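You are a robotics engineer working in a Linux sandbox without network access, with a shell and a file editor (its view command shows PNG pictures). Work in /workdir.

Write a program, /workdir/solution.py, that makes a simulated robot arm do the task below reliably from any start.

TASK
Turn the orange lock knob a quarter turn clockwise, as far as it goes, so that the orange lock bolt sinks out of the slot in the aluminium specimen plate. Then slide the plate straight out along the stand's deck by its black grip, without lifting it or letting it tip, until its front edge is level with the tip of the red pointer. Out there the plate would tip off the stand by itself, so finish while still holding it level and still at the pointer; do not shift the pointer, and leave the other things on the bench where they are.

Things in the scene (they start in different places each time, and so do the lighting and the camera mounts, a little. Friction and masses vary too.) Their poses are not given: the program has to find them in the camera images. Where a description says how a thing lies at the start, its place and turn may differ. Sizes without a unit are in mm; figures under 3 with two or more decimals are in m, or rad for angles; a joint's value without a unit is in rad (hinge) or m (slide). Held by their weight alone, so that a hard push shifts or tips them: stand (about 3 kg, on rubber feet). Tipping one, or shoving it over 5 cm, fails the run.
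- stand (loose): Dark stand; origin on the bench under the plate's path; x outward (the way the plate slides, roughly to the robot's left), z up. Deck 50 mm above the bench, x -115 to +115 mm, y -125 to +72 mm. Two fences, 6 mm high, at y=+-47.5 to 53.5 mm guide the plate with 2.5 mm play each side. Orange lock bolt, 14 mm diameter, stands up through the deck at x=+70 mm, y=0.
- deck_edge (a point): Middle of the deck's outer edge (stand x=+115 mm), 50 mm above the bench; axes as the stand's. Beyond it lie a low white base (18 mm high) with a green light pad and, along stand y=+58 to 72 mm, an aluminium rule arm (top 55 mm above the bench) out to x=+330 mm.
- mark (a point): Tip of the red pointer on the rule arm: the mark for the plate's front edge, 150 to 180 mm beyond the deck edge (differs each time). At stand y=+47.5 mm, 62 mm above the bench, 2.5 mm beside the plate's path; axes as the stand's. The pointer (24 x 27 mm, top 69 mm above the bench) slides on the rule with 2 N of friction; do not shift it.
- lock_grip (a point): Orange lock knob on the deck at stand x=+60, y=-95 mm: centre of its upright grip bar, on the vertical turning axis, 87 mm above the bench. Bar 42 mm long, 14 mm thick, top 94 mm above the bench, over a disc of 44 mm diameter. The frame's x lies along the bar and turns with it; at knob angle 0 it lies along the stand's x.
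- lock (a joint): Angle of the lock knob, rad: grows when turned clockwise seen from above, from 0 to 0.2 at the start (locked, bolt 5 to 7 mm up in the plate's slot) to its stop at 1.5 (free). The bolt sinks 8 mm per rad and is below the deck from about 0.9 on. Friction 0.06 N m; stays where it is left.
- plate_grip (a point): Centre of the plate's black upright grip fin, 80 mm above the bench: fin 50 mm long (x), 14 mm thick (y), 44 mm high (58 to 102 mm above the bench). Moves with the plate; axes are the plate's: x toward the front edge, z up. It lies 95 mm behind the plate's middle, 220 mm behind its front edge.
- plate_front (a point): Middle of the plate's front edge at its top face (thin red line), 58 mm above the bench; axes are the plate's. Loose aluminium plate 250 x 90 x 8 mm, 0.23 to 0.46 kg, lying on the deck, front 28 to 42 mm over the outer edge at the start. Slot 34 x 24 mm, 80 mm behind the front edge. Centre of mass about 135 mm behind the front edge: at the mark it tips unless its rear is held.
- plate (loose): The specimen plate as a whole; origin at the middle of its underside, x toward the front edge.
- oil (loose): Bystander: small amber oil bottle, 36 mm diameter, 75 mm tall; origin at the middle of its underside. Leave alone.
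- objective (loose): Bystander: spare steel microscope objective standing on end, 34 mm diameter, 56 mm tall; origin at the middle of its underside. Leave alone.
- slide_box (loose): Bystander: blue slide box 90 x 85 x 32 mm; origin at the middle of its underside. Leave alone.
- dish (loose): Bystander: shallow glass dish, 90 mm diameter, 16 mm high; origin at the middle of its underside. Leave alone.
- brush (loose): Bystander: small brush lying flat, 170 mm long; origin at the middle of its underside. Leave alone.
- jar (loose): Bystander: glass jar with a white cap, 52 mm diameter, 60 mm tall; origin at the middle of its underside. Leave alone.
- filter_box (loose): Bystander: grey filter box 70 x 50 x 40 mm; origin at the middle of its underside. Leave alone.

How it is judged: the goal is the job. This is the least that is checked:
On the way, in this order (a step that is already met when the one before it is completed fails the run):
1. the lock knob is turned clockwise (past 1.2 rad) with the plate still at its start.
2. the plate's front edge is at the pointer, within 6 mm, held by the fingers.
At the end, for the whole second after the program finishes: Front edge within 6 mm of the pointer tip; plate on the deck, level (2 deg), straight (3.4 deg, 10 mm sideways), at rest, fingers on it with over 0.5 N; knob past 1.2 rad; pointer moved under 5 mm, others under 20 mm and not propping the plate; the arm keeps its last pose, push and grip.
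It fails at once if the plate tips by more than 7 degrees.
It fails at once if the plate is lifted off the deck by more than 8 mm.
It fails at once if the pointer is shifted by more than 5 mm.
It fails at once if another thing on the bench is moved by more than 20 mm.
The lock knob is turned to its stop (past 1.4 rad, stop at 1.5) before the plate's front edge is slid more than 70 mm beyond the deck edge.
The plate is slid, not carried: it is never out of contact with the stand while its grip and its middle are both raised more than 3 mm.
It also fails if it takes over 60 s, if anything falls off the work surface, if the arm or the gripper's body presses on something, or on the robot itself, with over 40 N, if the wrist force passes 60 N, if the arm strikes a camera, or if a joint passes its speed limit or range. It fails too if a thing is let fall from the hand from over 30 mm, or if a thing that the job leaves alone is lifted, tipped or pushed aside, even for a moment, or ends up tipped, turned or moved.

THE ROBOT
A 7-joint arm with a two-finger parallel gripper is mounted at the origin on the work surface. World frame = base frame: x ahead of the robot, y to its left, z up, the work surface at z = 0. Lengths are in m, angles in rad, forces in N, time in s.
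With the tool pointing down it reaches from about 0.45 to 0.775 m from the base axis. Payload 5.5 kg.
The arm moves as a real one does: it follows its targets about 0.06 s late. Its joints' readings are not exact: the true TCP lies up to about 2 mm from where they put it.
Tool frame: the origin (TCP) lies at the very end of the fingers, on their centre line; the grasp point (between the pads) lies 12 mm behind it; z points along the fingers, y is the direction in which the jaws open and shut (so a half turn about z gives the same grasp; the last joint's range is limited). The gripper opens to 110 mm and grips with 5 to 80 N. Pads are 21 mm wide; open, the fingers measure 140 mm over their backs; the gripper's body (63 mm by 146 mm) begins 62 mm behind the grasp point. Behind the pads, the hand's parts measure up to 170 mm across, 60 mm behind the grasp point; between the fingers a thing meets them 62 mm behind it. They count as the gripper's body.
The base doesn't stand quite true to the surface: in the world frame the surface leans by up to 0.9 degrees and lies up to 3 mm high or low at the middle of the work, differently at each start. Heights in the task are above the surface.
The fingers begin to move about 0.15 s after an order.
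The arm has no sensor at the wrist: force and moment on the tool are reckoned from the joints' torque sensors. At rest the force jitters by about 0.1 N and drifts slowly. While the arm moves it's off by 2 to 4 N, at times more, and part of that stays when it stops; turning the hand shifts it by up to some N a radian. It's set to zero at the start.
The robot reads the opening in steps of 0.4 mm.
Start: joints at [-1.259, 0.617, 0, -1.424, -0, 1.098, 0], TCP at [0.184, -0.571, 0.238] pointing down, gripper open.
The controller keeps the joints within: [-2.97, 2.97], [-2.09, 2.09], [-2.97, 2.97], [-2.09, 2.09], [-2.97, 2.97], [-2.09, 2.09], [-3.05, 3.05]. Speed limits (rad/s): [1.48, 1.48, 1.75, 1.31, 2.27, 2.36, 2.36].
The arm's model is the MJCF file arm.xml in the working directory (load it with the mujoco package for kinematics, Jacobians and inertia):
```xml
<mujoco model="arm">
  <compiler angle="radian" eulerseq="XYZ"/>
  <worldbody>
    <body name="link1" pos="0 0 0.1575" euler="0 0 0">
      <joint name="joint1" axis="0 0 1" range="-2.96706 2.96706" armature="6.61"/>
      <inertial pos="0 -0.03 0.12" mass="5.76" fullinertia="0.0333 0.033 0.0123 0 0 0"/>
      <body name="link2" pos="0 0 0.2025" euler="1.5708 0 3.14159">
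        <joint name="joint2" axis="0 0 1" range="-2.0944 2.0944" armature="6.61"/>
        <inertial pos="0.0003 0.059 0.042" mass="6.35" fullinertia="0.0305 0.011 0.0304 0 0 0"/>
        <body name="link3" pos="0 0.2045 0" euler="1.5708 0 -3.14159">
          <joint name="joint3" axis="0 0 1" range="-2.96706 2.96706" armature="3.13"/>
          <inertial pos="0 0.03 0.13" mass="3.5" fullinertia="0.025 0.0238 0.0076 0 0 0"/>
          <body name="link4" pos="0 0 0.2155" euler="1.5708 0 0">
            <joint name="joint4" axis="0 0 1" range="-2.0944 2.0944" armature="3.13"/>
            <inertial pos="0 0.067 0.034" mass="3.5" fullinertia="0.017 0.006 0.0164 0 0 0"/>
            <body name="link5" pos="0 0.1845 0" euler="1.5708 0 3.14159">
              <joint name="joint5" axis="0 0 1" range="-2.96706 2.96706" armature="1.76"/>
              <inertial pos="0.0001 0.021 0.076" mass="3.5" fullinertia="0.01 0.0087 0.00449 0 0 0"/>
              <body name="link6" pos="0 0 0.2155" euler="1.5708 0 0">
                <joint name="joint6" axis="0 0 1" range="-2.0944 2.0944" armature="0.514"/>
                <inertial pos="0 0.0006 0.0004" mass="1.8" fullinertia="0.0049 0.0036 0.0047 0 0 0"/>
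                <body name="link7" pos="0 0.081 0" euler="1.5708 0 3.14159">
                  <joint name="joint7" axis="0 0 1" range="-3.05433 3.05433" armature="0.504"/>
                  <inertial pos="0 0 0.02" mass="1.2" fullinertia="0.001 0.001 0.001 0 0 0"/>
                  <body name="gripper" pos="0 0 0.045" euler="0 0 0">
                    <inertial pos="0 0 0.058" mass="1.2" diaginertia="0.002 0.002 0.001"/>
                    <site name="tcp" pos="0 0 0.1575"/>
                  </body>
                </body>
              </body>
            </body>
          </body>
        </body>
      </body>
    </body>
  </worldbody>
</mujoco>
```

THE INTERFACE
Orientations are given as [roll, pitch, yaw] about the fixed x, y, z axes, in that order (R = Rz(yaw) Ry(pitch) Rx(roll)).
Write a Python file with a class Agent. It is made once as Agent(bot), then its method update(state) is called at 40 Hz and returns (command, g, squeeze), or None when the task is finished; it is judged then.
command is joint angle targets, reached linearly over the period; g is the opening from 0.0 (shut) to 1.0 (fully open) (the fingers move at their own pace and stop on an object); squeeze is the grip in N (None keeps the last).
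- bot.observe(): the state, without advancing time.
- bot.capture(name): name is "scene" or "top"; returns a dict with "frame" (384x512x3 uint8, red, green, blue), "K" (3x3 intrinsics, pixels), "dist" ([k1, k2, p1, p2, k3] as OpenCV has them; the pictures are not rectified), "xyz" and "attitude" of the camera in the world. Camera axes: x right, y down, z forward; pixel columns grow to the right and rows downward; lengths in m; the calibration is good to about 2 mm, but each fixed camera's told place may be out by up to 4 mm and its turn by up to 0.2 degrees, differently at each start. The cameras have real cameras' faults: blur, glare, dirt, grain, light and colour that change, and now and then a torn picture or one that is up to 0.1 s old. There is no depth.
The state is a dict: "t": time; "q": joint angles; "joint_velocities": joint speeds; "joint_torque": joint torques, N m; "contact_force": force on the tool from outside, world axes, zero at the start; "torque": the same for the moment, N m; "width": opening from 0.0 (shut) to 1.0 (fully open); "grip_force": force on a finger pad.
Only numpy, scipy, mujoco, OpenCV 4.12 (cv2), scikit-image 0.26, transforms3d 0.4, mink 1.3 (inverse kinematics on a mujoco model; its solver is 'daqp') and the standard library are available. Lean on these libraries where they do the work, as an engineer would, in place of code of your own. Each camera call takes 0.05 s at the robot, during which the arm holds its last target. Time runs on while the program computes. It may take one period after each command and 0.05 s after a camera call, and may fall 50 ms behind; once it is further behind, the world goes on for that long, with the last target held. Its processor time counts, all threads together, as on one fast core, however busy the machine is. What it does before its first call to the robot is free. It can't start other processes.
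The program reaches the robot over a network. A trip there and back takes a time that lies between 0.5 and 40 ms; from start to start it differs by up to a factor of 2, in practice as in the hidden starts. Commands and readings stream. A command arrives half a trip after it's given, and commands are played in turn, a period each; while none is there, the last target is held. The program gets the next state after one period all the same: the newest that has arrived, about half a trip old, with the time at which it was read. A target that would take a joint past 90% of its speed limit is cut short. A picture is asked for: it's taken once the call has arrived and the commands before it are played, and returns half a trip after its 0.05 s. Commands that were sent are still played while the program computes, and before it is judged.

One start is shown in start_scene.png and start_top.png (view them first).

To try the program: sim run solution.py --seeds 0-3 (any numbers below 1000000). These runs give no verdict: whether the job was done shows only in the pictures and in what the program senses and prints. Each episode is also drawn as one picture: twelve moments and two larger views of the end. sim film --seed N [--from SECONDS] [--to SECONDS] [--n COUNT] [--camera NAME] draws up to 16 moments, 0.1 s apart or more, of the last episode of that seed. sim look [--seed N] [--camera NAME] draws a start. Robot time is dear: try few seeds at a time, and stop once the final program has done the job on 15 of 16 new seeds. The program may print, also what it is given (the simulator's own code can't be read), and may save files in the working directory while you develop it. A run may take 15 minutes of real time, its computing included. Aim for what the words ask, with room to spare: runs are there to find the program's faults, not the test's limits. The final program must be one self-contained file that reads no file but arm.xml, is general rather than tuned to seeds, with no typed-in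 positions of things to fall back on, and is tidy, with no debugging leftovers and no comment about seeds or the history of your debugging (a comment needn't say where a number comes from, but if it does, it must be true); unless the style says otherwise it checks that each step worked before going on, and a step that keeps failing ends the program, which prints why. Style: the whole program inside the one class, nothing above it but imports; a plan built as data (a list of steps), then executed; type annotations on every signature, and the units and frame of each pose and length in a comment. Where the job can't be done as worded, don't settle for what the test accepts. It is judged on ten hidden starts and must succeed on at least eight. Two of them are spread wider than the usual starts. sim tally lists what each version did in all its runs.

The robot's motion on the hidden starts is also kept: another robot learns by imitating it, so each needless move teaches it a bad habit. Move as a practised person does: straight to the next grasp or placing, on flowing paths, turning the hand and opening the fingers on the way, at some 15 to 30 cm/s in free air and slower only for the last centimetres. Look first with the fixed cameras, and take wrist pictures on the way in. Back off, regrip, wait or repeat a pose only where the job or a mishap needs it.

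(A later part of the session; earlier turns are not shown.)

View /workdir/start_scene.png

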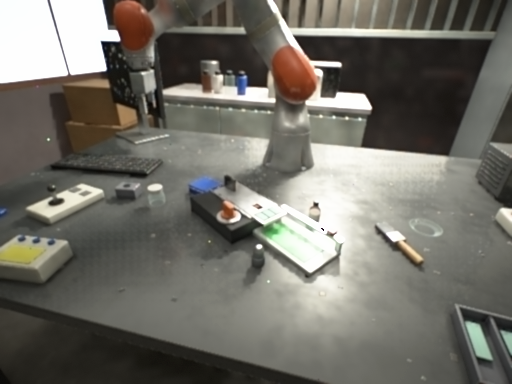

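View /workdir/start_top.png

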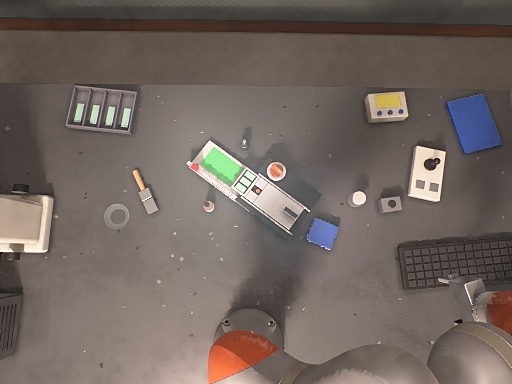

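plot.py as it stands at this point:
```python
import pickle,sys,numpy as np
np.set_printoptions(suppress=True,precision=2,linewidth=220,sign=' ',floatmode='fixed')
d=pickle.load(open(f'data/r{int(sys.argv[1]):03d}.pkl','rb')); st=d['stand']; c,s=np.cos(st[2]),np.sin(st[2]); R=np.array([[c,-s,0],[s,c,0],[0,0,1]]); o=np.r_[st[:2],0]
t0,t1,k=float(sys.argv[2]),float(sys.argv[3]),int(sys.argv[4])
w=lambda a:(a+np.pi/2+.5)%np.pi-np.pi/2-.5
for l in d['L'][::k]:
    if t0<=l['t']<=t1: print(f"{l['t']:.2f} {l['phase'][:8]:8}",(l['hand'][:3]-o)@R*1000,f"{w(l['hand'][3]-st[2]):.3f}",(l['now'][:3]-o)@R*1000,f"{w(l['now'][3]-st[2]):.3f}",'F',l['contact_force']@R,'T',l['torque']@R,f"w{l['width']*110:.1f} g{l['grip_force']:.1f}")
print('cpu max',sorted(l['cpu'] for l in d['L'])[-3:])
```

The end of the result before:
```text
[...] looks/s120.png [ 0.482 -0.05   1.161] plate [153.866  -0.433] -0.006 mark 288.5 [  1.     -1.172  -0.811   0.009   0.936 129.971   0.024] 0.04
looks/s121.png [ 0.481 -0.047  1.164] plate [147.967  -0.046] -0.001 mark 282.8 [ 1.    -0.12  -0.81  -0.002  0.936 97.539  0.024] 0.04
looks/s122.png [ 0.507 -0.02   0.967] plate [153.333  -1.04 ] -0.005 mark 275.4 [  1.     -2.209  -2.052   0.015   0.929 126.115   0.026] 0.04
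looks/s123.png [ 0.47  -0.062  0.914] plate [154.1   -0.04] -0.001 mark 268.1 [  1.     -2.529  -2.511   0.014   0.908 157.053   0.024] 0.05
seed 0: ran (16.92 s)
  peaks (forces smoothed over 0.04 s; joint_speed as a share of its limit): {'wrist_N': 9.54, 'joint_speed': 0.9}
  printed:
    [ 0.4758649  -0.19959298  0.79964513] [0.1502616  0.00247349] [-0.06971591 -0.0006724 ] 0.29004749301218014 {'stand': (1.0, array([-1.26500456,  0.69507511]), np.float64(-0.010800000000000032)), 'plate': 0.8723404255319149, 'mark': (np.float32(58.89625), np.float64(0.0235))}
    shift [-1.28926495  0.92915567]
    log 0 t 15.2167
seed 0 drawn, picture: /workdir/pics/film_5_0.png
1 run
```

```bash
cd /workdir; python plot.py 0 0 16 3
```

View /workdir/pics/film_5_0.png

```text
0.00 _reach   [-468.49  -50.60  237.51] -2.059 [-468.49  -50.60  237.51] -2.059 F [ 0.00  0.00  0.00] T [-0.00  0.00 -0.00] w110.2 g0.0
0.27 _reach   [-468.36  -50.61  237.49] -2.058 [-468.47  -50.58  237.52] -2.059 F [-0.15 -0.31  0.03] T [-0.03  0.02  0.01] w110.2 g0.0
0.34 _reach   [-467.83  -50.66  237.40] -2.056 [-468.38  -50.63  237.49] -2.058 F [-0.85 -0.34  0.02] T [-0.05  0.13  0.03] w110.2 g0.0
0.42 _reach   [-466.64  -50.76  237.20] -2.052 [-467.97  -50.66  237.41] -2.057 F [-0.85 -0.62  0.17] T [-0.11  0.12  0.04] w98.5 g0.0
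0.49 _reach   [-464.56  -50.94  236.86] -2.044 [-466.92  -50.73  237.24] -2.053 F [-1.23  0.04 -0.83] T [-0.04  0.15  0.03] w71.3 g0.0
0.57 _reach   [-461.40  -51.21  236.34] -2.032 [-465.01  -50.89  236.92] -2.046 F [-1.18  0.12 -1.11] T [-0.02  0.11  0.01] w52.8 g0.0
0.64 _reach   [-457.03  -51.58  235.62] -2.016 [-462.06  -51.14  236.44] -2.035 F [-0.95 -0.34 -0.24] T [-0.08  0.10  0.03] w49.0 g0.0
0.72 _reach   [-451.31  -52.07  234.67] -1.995 [-457.90  -51.47  235.73] -2.019 F [-0.47  1.24 -1.84] T [ 0.15 -0.05 -0.06] w48.3 g0.0
0.79 _reach   [-444.17  -52.68  233.49] -1.969 [-452.43  -51.96  234.84] -1.999 F [-0.20  2.03 -0.26] T [ 0.32 -0.04 -0.09] w47.9 g0.0
0.87 _reach   [-435.54  -53.42  232.07] -1.937 [-445.54  -52.55  233.70] -1.974 F [-1.49  0.14  0.25] T [ 0.02  0.19  0.01] w47.9 g0.0
0.94 _reach   [-425.39  -54.29  230.39] -1.899 [-437.17  -53.27  232.32] -1.943 F [-1.81 -0.10 -0.42] T [-0.04  0.20  0.03] w47.9 g0.0
1.02 _reach   [-413.73  -55.29  228.46] -1.856 [-427.29  -54.12  230.69] -1.906 F [-1.08  1.02 -0.63] T [ 0.16  0.09 -0.03] w47.9 g0.0
1.09 _reach   [-400.57  -56.41  226.29] -1.808 [-415.89  -55.10  228.81] -1.864 F [-2.22  1.11 -0.64] T [ 0.16  0.29 -0.01] w47.9 g0.0
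1.17 _reach   [-385.95  -57.66  223.88] -1.754 [-402.98  -56.21  226.68] -1.816 F [-1.88  1.90  0.09] T [ 0.33  0.27 -0.05] w47.9 g0.0
1.24 _reach   [-369.94  -59.03  221.23] -1.694 [-388.60  -57.44  224.31] -1.763 F [-2.27  1.80 -0.40] T [ 0.28  0.31 -0.04] w47.9 g0.0
1.32 _reach   [-352.61  -60.52  218.37] -1.630 [-372.82  -58.80  221.70] -1.705 F [-1.56  3.21 -1.30] T [ 0.51  0.14 -0.12] w47.9 g0.0
1.39 _reach   [-334.06  -62.10  215.30] -1.562 [-355.70  -60.27  218.88] -1.641 F [-0.73  2.72 -2.84] T [ 0.39 -0.06 -0.13] w47.9 g0.0
1.47 _reach   [-314.40  -63.79  212.06] -1.489 [-337.35  -61.85  215.85] -1.574 F [-2.19  1.88 -0.30] T [ 0.31  0.32 -0.07] w47.9 g0.0
1.54 _reach   [-293.76  -65.55  208.65] -1.413 [-317.87  -63.52  212.63] -1.502 F [-3.65  2.29 -0.94] T [ 0.37  0.54 -0.07] w47.9 g0.0
1.62 _reach   [-272.28  -67.39  205.10] -1.333 [-297.38  -65.27  209.25] -1.426 F [-2.28  0.96 -0.35] T [ 0.15  0.34 -0.04] w47.9 g0.0
1.69 _reach   [-250.10  -69.29  201.43] -1.251 [-276.03  -67.10  205.73] -1.347 F [-4.22  3.11 -0.92] T [ 0.53  0.64 -0.14] w47.9 g0.0
1.77 _reach   [-227.37  -71.23  197.68] -1.167 [-253.95  -68.99  202.08] -1.265 F [-2.56  2.49 -2.30] T [ 0.42  0.32 -0.12] w47.9 g0.0
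1.84 _reach   [-204.25  -73.21  193.86] -1.082 [-231.30  -70.96  198.36] -1.182 F [-4.10  3.56 -1.06] T [ 0.61  0.64 -0.19] w47.9 g0.0
1.92 _reach   [-180.92  -75.21  190.01] -0.995 [-208.23  -72.91  194.54] -1.096 F [-2.61  2.24 -1.15] T [ 0.40  0.39 -0.12] w47.9 g0.0
1.99 _reach   [-157.53  -77.21  186.14] -0.909 [-184.91  -74.90  190.69] -1.010 F [-3.69  2.27 -1.79] T [ 0.40  0.56 -0.16] w47.9 g0.0
2.07 _reach   [-134.25  -79.20  182.30] -0.823 [-161.51  -76.90  186.82] -0.924 F [-5.59  2.76 -2.41] T [ 0.52  0.85 -0.23] w47.9 g0.0
2.14 _reach   [-111.24  -81.17  178.50] -0.738 [-138.19  -78.89  182.96] -0.837 F [-3.61  2.68 -2.21] T [ 0.50  0.55 -0.20] w47.9 g0.0
2.22 _reach   [-88.68 -83.10 174.77] -0.654 [-115.12  -80.85  179.13] -0.752 F [-6.51  3.71 -1.94] T [ 0.68  1.04 -0.32] w47.9 g0.0
2.29 _reach   [-66.71 -84.98 171.14] -0.573 [-92.47 -82.77 175.41] -0.668 F [-4.74  3.35 -0.75] T [ 0.58  0.83 -0.27] w47.9 g0.0
2.37 _reach   [-45.53 -86.79 167.44] -0.495 [-70.38 -84.68 171.76] -0.587 F [-6.40  1.54 -2.36] T [ 0.32  1.05 -0.26] w47.9 g0.0
2.44 _reach   [-25.29 -88.52 163.57] -0.420 [-49.04 -86.51 168.09] -0.508 F [-4.78  1.91 -0.88] T [ 0.35  0.83 -0.24] w47.9 g0.0
2.52 _reach   [ -6.16 -90.16 159.50] -0.349 [-28.61 -88.25 164.26] -0.433 F [-5.47  1.15 -0.32] T [ 0.21  0.97 -0.25] w47.9 g0.0
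2.59 _reach   [ 11.73 -91.69 155.17] -0.283 [ -9.27 -89.90 160.22] -0.361 F [-4.96  2.06 -1.20] T [ 0.41  0.87 -0.27] w47.9 g0.0
2.67 _reach   [ 28.20 -93.10 150.46] -0.222 [  8.85 -91.44 155.94] -0.294 F [-5.43  2.29 -1.00] T [ 0.44  0.97 -0.31] w47.9 g0.0
2.74 _reach   [ 43.03 -94.37 145.11] -0.168 [ 25.58 -92.87 151.31] -0.232 F [-6.27  1.82 -0.59] T [ 0.35  1.14 -0.33] w47.9 g0.0
2.82 _reach   [ 55.64 -95.45 138.34] -0.121 [ 40.73 -94.17 146.09] -0.176 F [-6.16  1.08  0.77] T [ 0.19  1.17 -0.32] w47.9 g0.0
2.89 _reach   [ 61.29 -95.93 127.57] -0.100 [ 53.81 -95.32 139.64] -0.128 F [-4.40  0.69  0.88] T [ 0.17  0.91 -0.28] w47.9 g0.0
2.97 _reach   [ 61.29 -95.93 116.22] -0.100 [ 61.63 -95.95 129.86] -0.101 F [-1.49  0.74  0.58] T [ 0.16  0.72 -0.26] w47.9 g0.0
3.04 _reach   [ 61.29 -95.93 106.42] -0.100 [ 61.73 -95.86 118.12] -0.099 F [-4.68  1.02 -1.30] T [ 0.19  0.78 -0.22] w47.9 g0.0
3.12 _reach   [ 61.29 -95.93  98.15] -0.100 [ 61.35 -95.87 108.00] -0.100 F [-6.14  0.36 -1.95] T [ 0.13  1.02 -0.28] w47.9 g0.0
3.19 _reach   [ 61.29 -95.93  91.38] -0.100 [ 61.27 -95.85  99.41] -0.100 F [-7.11  0.09 -1.05] T [ 0.04  1.21 -0.31] w47.9 g0.0
3.27 _reach   [ 61.29 -95.93  86.03] -0.100 [ 61.26 -95.85  92.37] -0.100 F [-6.76  0.81  0.23] T [ 0.09  1.17 -0.33] w47.9 g0.0
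3.34 _reach   [ 61.29 -95.93  82.01] -0.100 [ 61.26 -95.85  86.78] -0.100 F [-7.09  1.51 -0.91] T [ 0.27  1.21 -0.34] w47.9 g0.0
3.42 _reach   [ 61.29 -95.93  79.18] -0.100 [ 61.26 -95.86  82.54] -0.100 F [-7.56  1.59 -1.27] T [ 0.31  1.28 -0.37] w47.9 g0.0
3.49 _reach   [ 61.29 -95.93  77.39] -0.100 [ 61.26 -95.87  79.53] -0.100 F [-7.49  3.27 -0.17] T [ 0.54  1.28 -0.39] w47.9 g0.0
3.57 _reach   [ 61.29 -95.93  76.43] -0.100 [ 61.27 -95.87  77.58] -0.100 F [-7.22  2.93 -0.58] T [ 0.50  1.22 -0.37] w47.9 g0.0
3.64 _reach   [ 61.29 -95.93  76.05] -0.100 [ 61.27 -95.88  76.50] -0.100 F [-7.37  1.91 -1.66] T [ 0.38  1.24 -0.36] w47.9 g0.0
3.72 _reach   [ 61.29 -95.93  76.00] -0.100 [ 61.28 -95.90  76.05] -0.100 F [-7.13  2.16 -1.55] T [ 0.42  1.20 -0.36] w47.9 g0.0
3.79 _reach   [ 61.29 -95.93  76.00] -0.100 [ 61.28 -95.91  75.98] -0.100 F [-7.15  2.14 -1.39] T [ 0.44  1.20 -0.37] w47.9 g0.0
3.87 _reach   [ 61.29 -95.93  76.00] -0.100 [ 61.29 -95.92  75.99] -0.100 F [-7.28  2.12 -1.30] T [ 0.41  1.21 -0.37] w47.9 g0.0
3.94 _grip    [ 61.29 -95.93  76.00] -0.100 [ 61.29 -95.93  76.00] -0.100 F [-7.21  2.16 -1.34] T [ 0.42  1.21 -0.35] w47.9 g0.0
4.02 _grip    [ 61.29 -95.93  76.00] -0.100 [ 61.29 -95.93  76.00] -0.100 F [-7.24  2.22 -1.30] T [ 0.41  1.21 -0.36] w47.9 g0.0
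4.09 _grip    [ 61.29 -95.93  76.00] -0.100 [ 61.29 -95.93  76.00] -0.100 F [-7.16  2.22 -1.30] T [ 0.43  1.20 -0.36] w47.9 g0.0
4.17 _grip    [ 61.29 -95.93  76.00] -0.100 [ 61.29 -95.93  76.00] -0.100 F [-7.21  2.23 -1.29] T [ 0.43  1.20 -0.36] w36.6 g0.0
4.24 _grip    [ 61.31 -95.71  76.00] -0.100 [ 61.21 -95.51  75.94] -0.100 F [-8.03 16.52  6.17] T [ 3.47  1.57 -0.46] w14.3 g8.1
4.32 _grip    [ 61.34 -95.47  76.00] -0.100 [ 61.24 -95.27  75.93] -0.100 F [-8.30  7.36  2.77] T [ 1.51  1.44 -0.41] w14.3 g7.9
4.39 _grip    [ 61.35 -95.32  76.00] -0.100 [ 61.26 -95.17  75.95] -0.100 F [-8.84  4.89  0.88] T [ 1.04  1.51 -0.43] w14.0 g7.9
4.47 _grip    [ 61.36 -95.25  76.00] -0.100 [ 61.26 -95.12  75.97] -0.100 F [-8.72  3.57  0.11] T [ 0.77  1.49 -0.43] w14.0 g7.9
4.54 _grip    [ 61.36 -95.21  76.00] -0.100 [ 61.26 -95.10  75.97] -0.100 F [-8.76  2.98 -0.13] T [ 0.65  1.50 -0.42] w14.0 g7.9
4.62 _grip    [ 61.36 -95.19  76.00] -0.100 [ 61.27 -95.09  75.98] -0.100 F [-8.84  2.73 -0.28] T [ 0.61  1.50 -0.42] w14.0 g7.9
4.69 _grip    [ 61.36 -95.18  76.00] -0.100 [ 61.27 -95.08  75.98] -0.100 F [-8.78  2.61 -0.36] T [ 0.58  1.51 -0.42] w14.0 g7.9
4.77 _grip    [ 61.37 -95.17  76.00] -0.100 [ 61.26 -95.08  75.98] -0.100 F [-8.81  2.49 -0.47] T [ 0.56  1.50 -0.42] w14.0 g7.9
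4.84 _grip    [ 61.37 -95.16  76.00] -0.100 [ 61.27 -95.08  75.98] -0.100 F [-8.76  2.44 -0.40] T [ 0.54  1.51 -0.42] w14.0 g7.9
4.92 _grip    [ 61.37 -95.16  76.00] -0.100 [ 61.27 -95.07  75.98] -0.100 F [-8.72  2.36 -0.46] T [ 0.54  1.51 -0.43] w14.0 g7.9
4.99 _grip    [ 61.37 -95.16  76.00] -0.100 [ 61.27 -95.07  75.98] -0.100 F [-8.83  2.31 -0.50] T [ 0.53  1.52 -0.42] w14.0 g7.9
5.07 _grip    [ 61.37 -95.16  76.00] -0.100 [ 61.27 -95.07  75.98] -0.100 F [-8.84  2.33 -0.51] T [ 0.54  1.51 -0.42] w14.0 g7.9
5.14 _grip    [ 61.37 -95.14  76.00] -0.100 [ 61.26 -95.06  75.98] -0.100 F [-8.94  2.47 -0.47] T [ 0.58  1.54 -0.41] w14.0 g14.8
5.22 _grip    [ 61.37 -95.14  76.00] -0.100 [ 61.27 -95.05  75.98] -0.100 F [-9.08  2.35 -0.32] T [ 0.54  1.57 -0.41] w14.0 g14.8
5.29 _grip    [ 61.37 -95.14  76.00] -0.100 [ 61.27 -95.05  75.98] -0.100 F [-9.04  2.37 -0.36] T [ 0.54  1.56 -0.42] w14.0 g14.8
5.37 _grip    [ 61.37 -95.14  76.00] -0.100 [ 61.27 -95.05  75.98] -0.100 F [-8.96  2.32 -0.38] T [ 0.55  1.55 -0.42] w14.0 g14.8
5.44 _turn_kn [ 61.34 -95.13  76.00] -0.100 [ 61.26 -95.05  75.98] -0.100 F [-9.07  2.40 -0.36] T [ 0.54  1.56 -0.43] w14.0 g14.8
5.52 _turn_kn [ 61.26 -95.13  76.00] -0.102 [ 61.24 -95.05  75.98] -0.100 F [-8.86  2.20 -0.55] T [ 0.52  1.51 -0.42] w14.0 g14.8
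5.59 _turn_kn [ 61.20 -95.13  76.00] -0.108 [ 61.17 -95.07  75.99] -0.101 F [-8.72  2.22 -0.66] T [ 0.50  1.48 -0.40] w14.0 g14.8
5.67 _turn_kn [ 61.13 -95.13  76.00] -0.123 [ 61.12 -95.06  75.99] -0.107 F [-8.78  1.72 -0.43] T [ 0.43  1.51 -0.34] w14.0 g14.9
5.74 _turn_kn [ 61.06 -95.17  76.00] -0.148 [ 61.06 -95.06  75.98] -0.121 F [-7.87  1.06 -0.26] T [ 0.31  1.37 -0.26] w14.0 g14.9
5.82 _turn_kn [ 61.07 -95.18  76.00] -0.184 [ 61.04 -95.10  75.99] -0.144 F [-6.98  2.58 -0.94] T [ 0.59  1.19 -0.27] w14.0 g14.9
5.89 _turn_kn [ 61.11 -95.22  76.00] -0.232 [ 61.03 -95.13  75.99] -0.178 F [-6.46  0.40 -0.93] T [ 0.19  1.09 -0.18] w14.0 g14.9
5.97 _turn_kn [ 61.08 -95.32  76.00] -0.291 [ 61.04 -95.18  75.99] -0.223 F [-7.88  0.30 -0.24] T [ 0.16  1.38 -0.23] w14.0 g14.9
6.04 _turn_kn [ 61.09 -95.33  76.00] -0.361 [ 61.00 -95.29  75.99] -0.281 F [-7.38  2.00 -0.49] T [ 0.48  1.29 -0.23] w14.0 g14.9
6.12 _turn_kn [ 61.13 -95.37  76.00] -0.441 [ 60.99 -95.37  76.00] -0.349 F [-6.91  0.99 -2.37] T [ 0.30  1.18 -0.20] w14.0 g14.9
6.19 _turn_kn [ 61.12 -95.49  76.00] -0.529 [ 60.96 -95.47  76.00] -0.427 F [-7.93 -1.58 -1.15] T [-0.21  1.42 -0.15] w14.0 g14.9
6.27 _turn_kn [ 61.07 -95.64  76.00] -0.624 [ 60.91 -95.62  76.01] -0.514 F [-8.37 -0.26 -2.62] T [ 0.09  1.43 -0.17] w14.0 g15.0
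6.34 _turn_kn [ 61.07 -95.72  76.00] -0.723 [ 60.83 -95.77  76.00] -0.608 F [-6.78  0.07 -1.25] T [ 0.11  1.22 -0.11] w14.0 g15.0
6.42 _turn_kn [ 61.00 -95.86  76.00] -0.825 [ 60.75 -95.90  76.00] -0.707 F [-10.21  -0.10  -0.78] T [ 0.02  1.86 -0.18] w14.0 g15.0
6.49 _turn_kn [ 60.91 -95.95  76.00] -0.927 [ 60.63 -96.04  76.00] -0.808 F [-9.43 -0.09 -0.01] T [ 0.03  1.77 -0.14] w14.0 g15.0
6.57 _turn_kn [ 60.82 -96.06  76.00] -1.026 [ 60.50 -96.16  76.00] -0.910 F [-9.42  0.14 -1.49] T [ 0.10  1.69 -0.14] w14.0 g15.0
6.64 _turn_kn [ 60.74 -96.14  76.00] -1.121 [ 60.36 -96.28  76.00] -1.009 F [-8.88  0.41 -0.54] T [ 0.16  1.66 -0.12] w14.0 g15.0
6.72 _turn_kn [ 60.69 -96.23  76.00] -1.209 [ 60.23 -96.37  76.00] -1.105 F [-8.71  0.32 -1.32] T [ 0.14  1.59 -0.10] w14.0 g15.0
6.79 _turn_kn [ 60.53 -96.29  76.00] -1.289 [ 60.10 -96.45  76.00] -1.195 F [-11.22   1.03  -0.35] T [ 0.27  2.09 -0.12] w14.0 g15.0
6.87 _turn_kn [ 60.40 -96.33  76.00] -1.359 [ 59.94 -96.50  76.00] -1.276 F [-8.99  2.20 -0.84] T [ 0.46  1.67 -0.15] w14.0 g15.0
6.94 _turn_kn [ 60.32 -96.40  76.00] -1.418 [ 59.80 -96.55  76.00] -1.348 F [-9.60  0.24  0.62] T [ 0.14  1.84 -0.06] w14.0 g15.0
7.02 _turn_kn [ 60.19 -96.47  76.00] -1.466 [ 59.69 -96.58  75.99] -1.409 F [-9.98  0.32 -1.16] T [ 0.15  1.81 -0.03] w14.0 g15.0
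7.09 _turn_kn [ 60.08 -96.51  76.00] -1.502 [ 59.58 -96.61  75.99] -1.459 F [-9.02  2.05  0.38] T [ 0.47  1.69 -0.08] w14.0 g15.0
7.17 _turn_kn [ 60.05 -96.53  76.00] -1.527 [ 59.52 -96.66  75.99] -1.496 F [-7.71  0.56  1.52] T [ 0.14  1.51  0.22] w14.0 g15.1
7.24 _turn_kn [ 60.08 -96.64  76.00] -1.542 [ 59.52 -96.77  76.02] -1.523 F [-6.07 -0.95 -1.27] T [-0.20  1.12  0.33] w14.3 g15.4
7.32 _turn_kn [ 60.09 -96.79  76.00] -1.548 [ 59.54 -96.89  76.03] -1.539 F [-7.62 -1.60 -0.92] T [-0.30  1.39  0.42] w14.3 g15.7
7.39 _turn_kn [ 60.06 -96.92  76.00] -1.550 [ 59.55 -96.98  76.02] -1.547 F [-7.72 -0.41 -0.30] T [-0.07  1.42  0.41] w14.7 g15.8
7.47 _turn_kn [ 60.03 -97.03  76.00] -1.550 [ 59.54 -97.05  76.01] -1.550 F [-7.59 -0.13 -0.25] T [ 0.00  1.37  0.42] w14.7 g15.7
7.54 _turn_kn [ 60.03 -97.10  76.00] -1.550 [ 59.54 -97.09  76.00] -1.550 F [-7.11  0.97  0.45] T [ 0.19  1.31  0.42] w14.7 g15.7
7.62 _turn_kn [ 60.03 -97.14  76.00] -1.550 [ 59.53 -97.11  75.99] -1.550 F [-7.10  1.48  0.76] T [ 0.31  1.29  0.42] w14.7 g15.7
7.69 _turn_kn [ 60.04 -97.16  76.00] -1.550 [ 59.54 -97.12  75.99] -1.550 F [-7.01  1.74  0.88] T [ 0.37  1.30  0.42] w14.7 g15.7
7.77 _release [ 60.05 -97.17  76.00] -1.550 [ 59.54 -97.13  75.99] -1.550 F [-7.08  1.91  0.90] T [ 0.41  1.30  0.41] w14.7 g15.7
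7.84 _release [ 60.05 -97.17  76.00] -1.550 [ 59.54 -97.13  75.99] -1.550 F [-7.10  1.97  1.03] T [ 0.41  1.30  0.42] w14.7 g15.7
7.92 _release [ 60.05 -97.17  76.00] -1.550 [ 59.55 -97.14  75.99] -1.550 F [-4.85 -1.63 -0.86] T [-0.33  0.75 -0.00] w15.1 g1.9
7.99 _release [ 60.05 -97.17  76.00] -1.550 [ 59.98 -97.19  76.01] -1.550 F [-1.30  1.21 -1.63] T [ 0.18  0.16 -0.03] w34.3 g0.0
8.07 _reach   [ 60.05 -97.17  76.03] -1.550 [ 60.04 -97.17  76.00] -1.550 F [-1.23  1.28 -1.49] T [ 0.19  0.14 -0.05] w45.3 g0.0
8.14 _reach   [ 60.05 -97.17  76.38] -1.550 [ 60.04 -97.17  76.02] -1.550 F [-1.18  1.32 -1.46] T [ 0.21  0.13 -0.05] w47.5 g0.0
8.22 _reach   [ 60.05 -97.17  77.47] -1.550 [ 60.04 -97.15  76.28] -1.550 F [-1.44  1.43 -1.53] T [ 0.22  0.18 -0.05] w47.9 g0.0
8.29 _reach   [ 60.05 -97.17  79.62] -1.550 [ 60.03 -97.13  77.20] -1.550 F [-2.09  1.56 -1.00] T [ 0.25  0.34 -0.04] w47.9 g0.0
8.37 _reach   [ 60.05 -97.17  83.09] -1.550 [ 60.02 -97.11  79.14] -1.550 F [-2.30  1.04 -1.20] T [ 0.16  0.35 -0.02] w47.9 g0.0
8.44 _reach   [ 60.05 -97.17  88.04] -1.550 [ 60.02 -97.10  82.36] -1.550 F [-2.32  2.28 -1.04] T [ 0.37  0.37 -0.07] w47.9 g0.0
8.52 _reach   [ 60.05 -97.17  94.58] -1.550 [ 60.01 -97.09  87.04] -1.550 F [-1.72  1.49 -1.38] T [ 0.23  0.25 -0.04] w47.9 g0.0
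8.59 _reach   [ 60.05 -97.17 102.73] -1.550 [ 60.01 -97.09  93.30] -1.550 F [-1.70  2.28 -2.51] T [ 0.35  0.20 -0.08] w47.9 g0.0
8.67 _reach   [ 60.05 -97.17 112.48] -1.550 [ 60.02 -97.09 101.18] -1.550 F [-2.31  3.27 -2.06] T [ 0.53  0.31 -0.12] w47.9 g0.0
8.74 _reach   [ 60.05 -97.17 123.76] -1.550 [ 60.02 -97.09 110.66] -1.550 F [-0.95  2.44 -2.00] T [ 0.39  0.10 -0.10] w47.9 g0.0
8.82 _reach   [ 58.35 -95.90 135.95] -1.530 [ 60.02 -97.10 121.68] -1.550 F [-1.29  3.71 -1.82] T [ 0.61  0.17 -0.15] w47.9 g0.0
8.89 _reach   [ 48.94 -88.91 143.13] -1.417 [ 58.99 -96.24 133.75] -1.534 F [ 2.61  0.19  0.57] T [ 0.33 -0.07 -0.19] w47.9 g0.0
8.97 _reach   [ 37.27 -80.23 146.68] -1.278 [ 51.22 -90.54 142.32] -1.437 F [-1.55  0.42  1.27] T [ 0.17  0.36 -0.08] w47.9 g0.0
9.04 _reach   [ 24.68 -70.87 148.63] -1.128 [ 39.56 -81.95 146.34] -1.302 F [-2.25  2.39 -0.84] T [ 0.42  0.33 -0.14] w47.9 g0.0
9.12 _reach   [ 11.52 -61.09 149.63] -0.970 [ 27.23 -72.82 148.42] -1.157 F [-3.30  2.44  0.57] T [ 0.41  0.55 -0.15] w47.9 g0.0
9.19 _reach   [ -1.93 -51.08 149.99] -0.810 [ 15.01 -63.74 149.49] -1.012 F [-5.16  0.55  0.55] T [ 0.09  0.88 -0.10] w47.9 g0.0
9.27 _reach   [-15.46 -41.02 149.85] -0.648 [  2.89 -54.74 149.95] -0.867 F [-3.52  3.49  1.36] T [ 0.59  0.67 -0.23] w47.9 g0.0
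9.34 _reach   [-28.83 -31.08 149.15] -0.488 [ -9.18 -45.79 149.97] -0.723 F [-2.57  0.98 -0.87] T [ 0.18  0.39 -0.12] w47.9 g0.0
9.42 _reach   [-41.81 -21.43 147.63] -0.333 [-21.19 -36.89 149.59] -0.580 F [-6.70  1.19 -1.30] T [ 0.24  1.09 -0.27] w47.9 g0.0
9.49 _reach   [-54.09 -12.30 144.81] -0.187 [-33.15 -28.05 148.63] -0.437 F [-4.78  1.54 -1.45] T [ 0.31  0.75 -0.23] w47.9 g0.0
9.57 _reach   [-64.95  -4.22 139.37] -0.057 [-45.05 -19.25 146.76] -0.295 F [-6.62  2.31  0.27] T [ 0.42  1.12 -0.34] w47.9 g0.0
9.64 _reach   [-69.72  -0.67 128.06] 0.000 [-56.87 -10.52 143.02] -0.154 F [-7.65 -0.58  2.25] T [-0.06  1.31 -0.34] w47.9 g0.0
9.72 _reach   [-69.72  -0.67 115.84] -0.000 [-67.78  -2.63 132.06] -0.025 F [-13.72   4.96  -2.40] T [ 0.39  1.55 -0.21] w47.9 g0.0
9.79 _reach   [-69.72  -0.67 105.06] 0.000 [-70.26  -0.40 117.97] -0.001 F [-7.97  1.16 -1.45] T [ 0.15  1.30 -0.35] w47.9 g0.0
9.87 _reach   [-69.72  -0.67  95.84] 0.000 [-69.86  -0.60 106.83] -0.000 F [-6.74  0.87 -1.13] T [ 0.16  1.15 -0.33] w47.9 g0.0
9.94 _reach   [-69.72  -0.67  88.22] 0.000 [-69.75  -0.60  97.28] -0.000 F [-7.52 -0.03  0.02] T [-0.06  1.31 -0.35] w47.9 g0.0
10.02 _reach   [-69.72  -0.67  82.22] 0.000 [-69.74  -0.59  89.38] -0.000 F [-8.80  1.32 -1.71] T [ 0.25  1.48 -0.42] w47.9 g0.0
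10.09 _reach   [-69.72  -0.67  77.78] 0.000 [-69.73  -0.63  83.16] -0.000 F [-5.66  1.60 -0.11] T [ 0.25  0.97 -0.28] w47.9 g0.0
10.17 _reach   [-69.72  -0.67  74.77] 0.000 [-69.73  -0.60  78.41] -0.000 F [-5.18  0.19 -1.05] T [ 0.03  0.88 -0.24] w47.9 g0.0
10.24 _reach   [-69.72  -0.67  73.00] 0.000 [-69.73  -0.60  75.15] 0.000 F [-6.48  0.00 -1.03] T [ 0.02  1.09 -0.30] w47.9 g0.0
10.32 _reach   [-69.72  -0.67  72.20] 0.000 [-69.73  -0.61  73.19] 0.000 F [-7.12 -0.68 -0.60] T [-0.12  1.22 -0.32] w47.9 g0.0
10.39 _reach   [-69.72  -0.67  72.00] 0.000 [-69.73  -0.62  72.24] 0.000 F [-7.00  0.13 -0.55] T [ 0.03  1.20 -0.32] w47.9 g0.0
10.47 _reach   [-69.72  -0.67  72.00] 0.000 [-69.72  -0.64  71.98] 0.000 F [-6.56  0.08 -0.24] T [ 0.03  1.13 -0.30] w47.9 g0.0
10.54 _reach   [-69.72  -0.67  72.00] 0.000 [-69.72  -0.66  71.98] 0.000 F [-6.68  0.21 -0.17] T [ 0.04  1.14 -0.32] w47.9 g0.0
10.62 _reach   [-69.72  -0.67  72.00] 0.000 [-69.72  -0.67  72.00] -0.000 F [-6.67  0.23 -0.03] T [ 0.03  1.14 -0.32] w47.9 g0.0
10.69 _grip    [-69.72  -0.67  72.00] 0.000 [-69.72  -0.67  72.00] 0.000 F [-6.63  0.18 -0.08] T [ 0.03  1.14 -0.31] w47.9 g0.0
10.77 _grip    [-69.72  -0.67  72.00] 0.000 [-69.72  -0.67  72.00] 0.000 F [-6.64  0.20 -0.07] T [ 0.03  1.13 -0.31] w47.9 g0.0
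10.84 _grip    [-69.72  -0.67  72.00] 0.000 [-69.72  -0.67  72.00] -0.000 F [-6.60  0.16 -0.03] T [ 0.03  1.13 -0.32] w43.4 g0.0
10.92 _grip    [-69.72  -0.67  72.00] 0.000 [-69.71  -0.67  72.00] 0.000 F [-6.63  0.17 -0.07] T [ 0.04  1.13 -0.31] w18.9 g0.0
10.99 _grip    [-69.72  -0.66  72.00] 0.000 [-69.72  -0.61  71.99] 0.000 F [-6.48  0.48  0.02] T [ 0.19  1.06 -0.23] w14.0 g7.9
11.07 _grip    [-69.72  -0.65  72.00] 0.000 [-69.72  -0.62  71.99] 0.000 F [-6.52  0.34 -0.09] T [ 0.18  1.06 -0.23] w14.0 g7.9
11.14 _grip    [-69.72  -0.65  72.00] 0.000 [-69.72  -0.61  71.99] 0.000 F [-6.66  0.23 -0.18] T [ 0.17  1.07 -0.24] w14.0 g7.9
11.22 _grip    [-69.72  -0.64  72.00] 0.000 [-69.72  -0.61  71.99] 0.000 F [-6.59  0.23 -0.42] T [ 0.15  1.08 -0.25] w14.0 g7.9
11.29 _grip    [-69.72  -0.64  72.00] 0.000 [-69.72  -0.61  71.99] 0.000 F [-6.61  0.15 -0.41] T [ 0.15  1.08 -0.25] w14.0 g7.9
11.37 _grip    [-69.72  -0.64  72.00] 0.000 [-69.72  -0.61  71.99] 0.000 F [-6.63  0.19 -0.34] T [ 0.15  1.08 -0.24] w14.0 g7.9
11.44 _grip    [-69.72  -0.64  72.00] 0.000 [-69.71  -0.61  71.99] 0.000 F [-6.58  0.13 -0.41] T [ 0.14  1.08 -0.25] w14.0 g7.9
11.52 _grip    [-69.72  -0.64  72.00] 0.000 [-69.72  -0.61  71.99] 0.000 F [-6.56  0.16 -0.35] T [ 0.14  1.07 -0.25] w14.0 g7.9
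11.59 _grip    [-69.72  -0.64  72.00] 0.000 [-69.72  -0.61  71.99] 0.000 F [-6.53  0.15 -0.32] T [ 0.16  1.06 -0.24] w14.0 g7.9
11.67 _grip    [-69.72  -0.64  72.00] 0.000 [-69.71  -0.61  71.99] 0.000 F [-6.61  0.15 -0.38] T [ 0.16  1.07 -0.25] w14.0 g7.9
11.74 _grip    [-69.72  -0.64  72.00] 0.000 [-69.72  -0.61  71.99] 0.000 F [-6.54  0.10 -0.42] T [ 0.14  1.06 -0.24] w14.0 g7.9
11.82 _grip    [-69.72  -0.61  72.00] 0.000 [-69.73  -0.55  71.99] 0.000 F [-6.55  0.42  0.99] T [ 0.37  1.00 -0.27] w14.0 g29.8
11.89 _grip    [-69.72  -0.60  72.00] 0.000 [-69.72  -0.55  72.00] 0.000 F [-6.42  0.23  0.56] T [ 0.32  1.01 -0.25] w14.0 g29.8
11.97 _grip    [-69.72  -0.59  72.00] 0.000 [-69.72  -0.54  72.00] 0.000 F [-6.33  0.27  0.48] T [ 0.30  0.98 -0.26] w14.0 g29.8
12.04 _grip    [-69.72  -0.59  72.00] 0.000 [-69.72  -0.54  72.01] 0.000 F [-6.35  0.18  0.47] T [ 0.29  0.99 -0.27] w14.0 g29.8
12.12 _grip    [-69.72  -0.59  72.00] 0.000 [-69.72  -0.54  72.01] 0.000 F [-6.26  0.15  0.44] T [ 0.29  0.98 -0.26] w14.0 g29.8
12.19 _slide   [-69.72  -0.59  71.88] 0.000 [-69.72  -0.54  72.00] 0.000 F [-6.29  0.14  0.52] T [ 0.29  0.98 -0.26] w14.0 g29.8
12.27 _slide   [-69.72  -0.59  71.82] 0.000 [-69.72  -0.56  71.95] 0.000 F [-6.80  1.28  5.37] T [ 0.54  1.03 -0.26] w14.0 g29.8
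12.34 _slide   [-69.72  -0.59  71.85] 0.000 [-69.72  -0.56  71.93] 0.000 F [-6.77  1.84  6.92] T [ 0.65  1.04 -0.26] w14.0 g29.8
12.42 _slide   [-69.72  -0.59  71.85] 0.000 [-69.72  -0.56  71.94] 0.000 F [-6.79  1.66  5.43] T [ 0.61  1.05 -0.26] w14.0 g29.8
12.49 _slide   [-69.72  -0.59  71.84] 0.000 [-69.72  -0.55  71.94] 0.000 F [-6.69  1.59  5.62] T [ 0.60  1.04 -0.26] w14.0 g29.8
12.57 _slide   [-69.66  -0.59  71.84] 0.000 [-69.72  -0.56  71.94] 0.000 F [-6.70  1.67  5.87] T [ 0.61  1.03 -0.26] w14.0 g29.8
12.64 _slide   [-69.32  -0.59  71.85] 0.000 [-69.66  -0.54  71.94] 0.000 F [-7.46  1.74  6.17] T [ 0.62  1.18 -0.26] w14.0 g29.8
12.72 _slide   [-68.44  -0.58  71.84] 0.000 [-69.49  -0.57  71.94] -0.000 F [-8.52  0.80  5.18] T [ 0.44  1.35 -0.22] w14.0 g29.8
12.79 _slide   [-66.86  -0.58  71.83] 0.000 [-68.76  -0.63  71.95] -0.000 F [-7.92  0.39  5.10] T [ 0.39  1.24 -0.21] w14.0 g29.8
12.87 _slide   [-64.44  -0.56  71.83] 0.000 [-67.32  -0.65  71.95] -0.000 F [-9.09 -0.13  6.32] T [ 0.28  1.43 -0.23] w14.0 g29.8
12.94 _slide   [-61.12  -0.55  71.85] 0.000 [-65.07  -0.66  71.96] -0.000 F [-10.05  -0.55   6.45] T [ 0.21  1.58 -0.28] w14.0 g29.8
13.02 _slide   [-56.87  -0.53  71.86] 0.000 [-61.91  -0.65  71.98] -0.000 F [-9.80 -1.17  6.10] T [ 0.14  1.55 -0.27] w14.0 g29.8
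13.09 _slide   [-51.69  -0.50  71.89] 0.000 [-57.82  -0.64  72.00] -0.000 F [-9.33  0.12  7.15] T [ 0.31  1.48 -0.26] w14.0 g29.8
13.17 _slide   [-45.64  -0.47  71.92] 0.000 [-52.80  -0.63  72.03] -0.000 F [-10.63   1.28   7.00] T [ 0.52  1.70 -0.34] w14.0 g29.8
13.24 _slide   [-38.79  -0.44  71.93] 0.000 [-46.89  -0.60  72.06] -0.000 F [-11.59   0.46   6.10] T [ 0.44  1.85 -0.38] w14.0 g29.8
13.32 _slide   [-31.25  -0.40  71.96] 0.000 [-40.17  -0.58  72.09] -0.000 F [-12.27   1.11   8.33] T [ 0.50  1.99 -0.40] w14.0 g29.8
13.39 _slide   [-23.13  -0.37  72.02] 0.000 [-32.73  -0.57  72.13] -0.000 F [-11.14   1.28   8.41] T [ 0.54  1.80 -0.36] w14.0 g29.8
13.47 _slide   [-14.59  -0.32  72.06] 0.000 [-24.69  -0.52  72.18] -0.000 F [-11.22   2.28   7.13] T [ 0.72  1.82 -0.39] w14.0 g29.8
13.54 _slide   [-5.77 -0.28 72.10] 0.000 [-16.20  -0.48  72.23] -0.000 F [-8.90  1.61  7.45] T [ 0.62  1.41 -0.26] w14.0 g29.8
13.62 _slide   [ 3.15 -0.24 72.15] 0.000 [-7.42 -0.45 72.28] -0.000 F [-10.67  -0.39   7.31] T [ 0.28  1.73 -0.32] w14.0 g29.8
13.69 _slide   [12.03 -0.20 72.19] 0.000 [ 1.51 -0.40 72.33] -0.000 F [-9.60 -0.00  8.60] T [ 0.30  1.59 -0.28] w14.0 g29.8
13.77 _slide   [20.68 -0.15 72.23] 0.000 [10.41 -0.37 72.38] -0.000 F [-9.04 -0.17  6.82] T [ 0.36  1.46 -0.27] w14.0 g29.8
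13.84 _slide   [28.95 -0.11 72.29] 0.000 [19.13 -0.33 72.42] -0.000 F [-10.21   0.81   9.02] T [ 0.44  1.70 -0.33] w14.0 g29.8
13.92 _slide   [36.70 -0.08 72.36] 0.000 [27.49 -0.28 72.48] -0.000 F [-10.66   1.22   7.65] T [ 0.52  1.77 -0.36] w14.0 g29.8
13.99 _slide   [43.80 -0.04 72.40] 0.000 [35.35 -0.22 72.53] -0.000 F [-9.17  2.32  8.09] T [ 0.68  1.54 -0.31] w14.0 g29.8
14.07 _slide   [50.13 -0.01 72.42] 0.000 [42.57 -0.18 72.57] -0.000 F [-9.48  1.40  7.08] T [ 0.56  1.60 -0.32] w14.0 g29.8
14.14 _slide   [ 55.60   0.01  72.46] 0.000 [49.04 -0.15 72.60] -0.000 F [-8.80  1.46  7.30] T [ 0.57  1.49 -0.29] w14.0 g29.8
14.22 _slide   [ 60.16   0.04  72.51] 0.000 [54.68 -0.12 72.64] -0.000 F [-9.77  1.00  7.35] T [ 0.47  1.66 -0.33] w14.0 g29.8
14.29 _slide   [ 63.79   0.05  72.54] 0.000 [59.41 -0.09 72.68] 0.000 F [-9.42  1.04  6.77] T [ 0.48  1.61 -0.33] w14.0 g29.8
14.37 _slide   [ 66.50   0.07  72.57] 0.000 [63.20 -0.07 72.71] 0.000 F [-9.18  0.62  6.87] T [ 0.38  1.58 -0.31] w14.0 g29.8
14.44 _slide   [ 68.35   0.07  72.59] 0.000 [66.06 -0.06 72.74] 0.000 F [-9.71 -0.42  6.79] T [ 0.22  1.70 -0.32] w14.0 g29.8
14.52 _slide   [ 69.45   0.08  72.62] 0.000 [68.05 -0.04 72.76] 0.000 F [-9.79 -0.09  7.17] T [ 0.24  1.73 -0.33] w14.0 g29.8
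14.59 _slide   [ 69.95   0.08  72.64] 0.000 [69.26 -0.04 72.79] -0.000 F [-10.31   0.10   5.94] T [ 0.30  1.82 -0.36] w14.0 g29.8
14.67 _slide   [ 70.07   0.08  72.63] 0.000 [69.84 -0.03 72.80] -0.000 F [-9.79 -0.03  5.55] T [ 0.30  1.72 -0.33] w14.0 g29.8
14.74 _slide   [ 70.07   0.08  72.63] 0.000 [70.00 -0.03 72.79] -0.000 F [-10.10   0.19   5.54] T [ 0.33  1.77 -0.34] w14.0 g29.8
14.82 _slide   [ 70.07   0.08  72.62] 0.000 [70.00 -0.03 72.79] -0.000 F [-10.02   0.25   5.63] T [ 0.35  1.72 -0.33] w14.0 g29.8
14.89 _slide   [ 70.07   0.08  72.62] 0.000 [69.99 -0.03 72.79] -0.000 F [-10.00   0.23   5.78] T [ 0.35  1.72 -0.34] w14.0 g29.8
14.97 _execute [ 70.07   0.08  72.62] 0.000 [69.99 -0.03 72.78] -0.000 F [-10.00   0.24   5.75] T [ 0.35  1.72 -0.33] w14.0 g29.8
15.04 _execute [ 70.07   0.08  72.62] 0.000 [69.99 -0.03 72.79] -0.000 F [-10.01   0.28   5.70] T [ 0.34  1.71 -0.34] w14.0 g29.8
15.12 _execute [ 70.07   0.08  72.62] 0.000 [69.99 -0.03 72.79] -0.000 F [-10.03   0.23   5.73] T [ 0.36  1.72 -0.34] w14.0 g29.8
15.19 _execute [ 70.07   0.08  72.62] 0.000 [70.00 -0.03 72.79] -0.000 F [-9.97  0.28  5.79] T [ 0.34  1.73 -0.33] w14.0 g29.8
cpu max [0.0018767889999999898, 0.0021163790000000016, 0.05375540900000003]
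```

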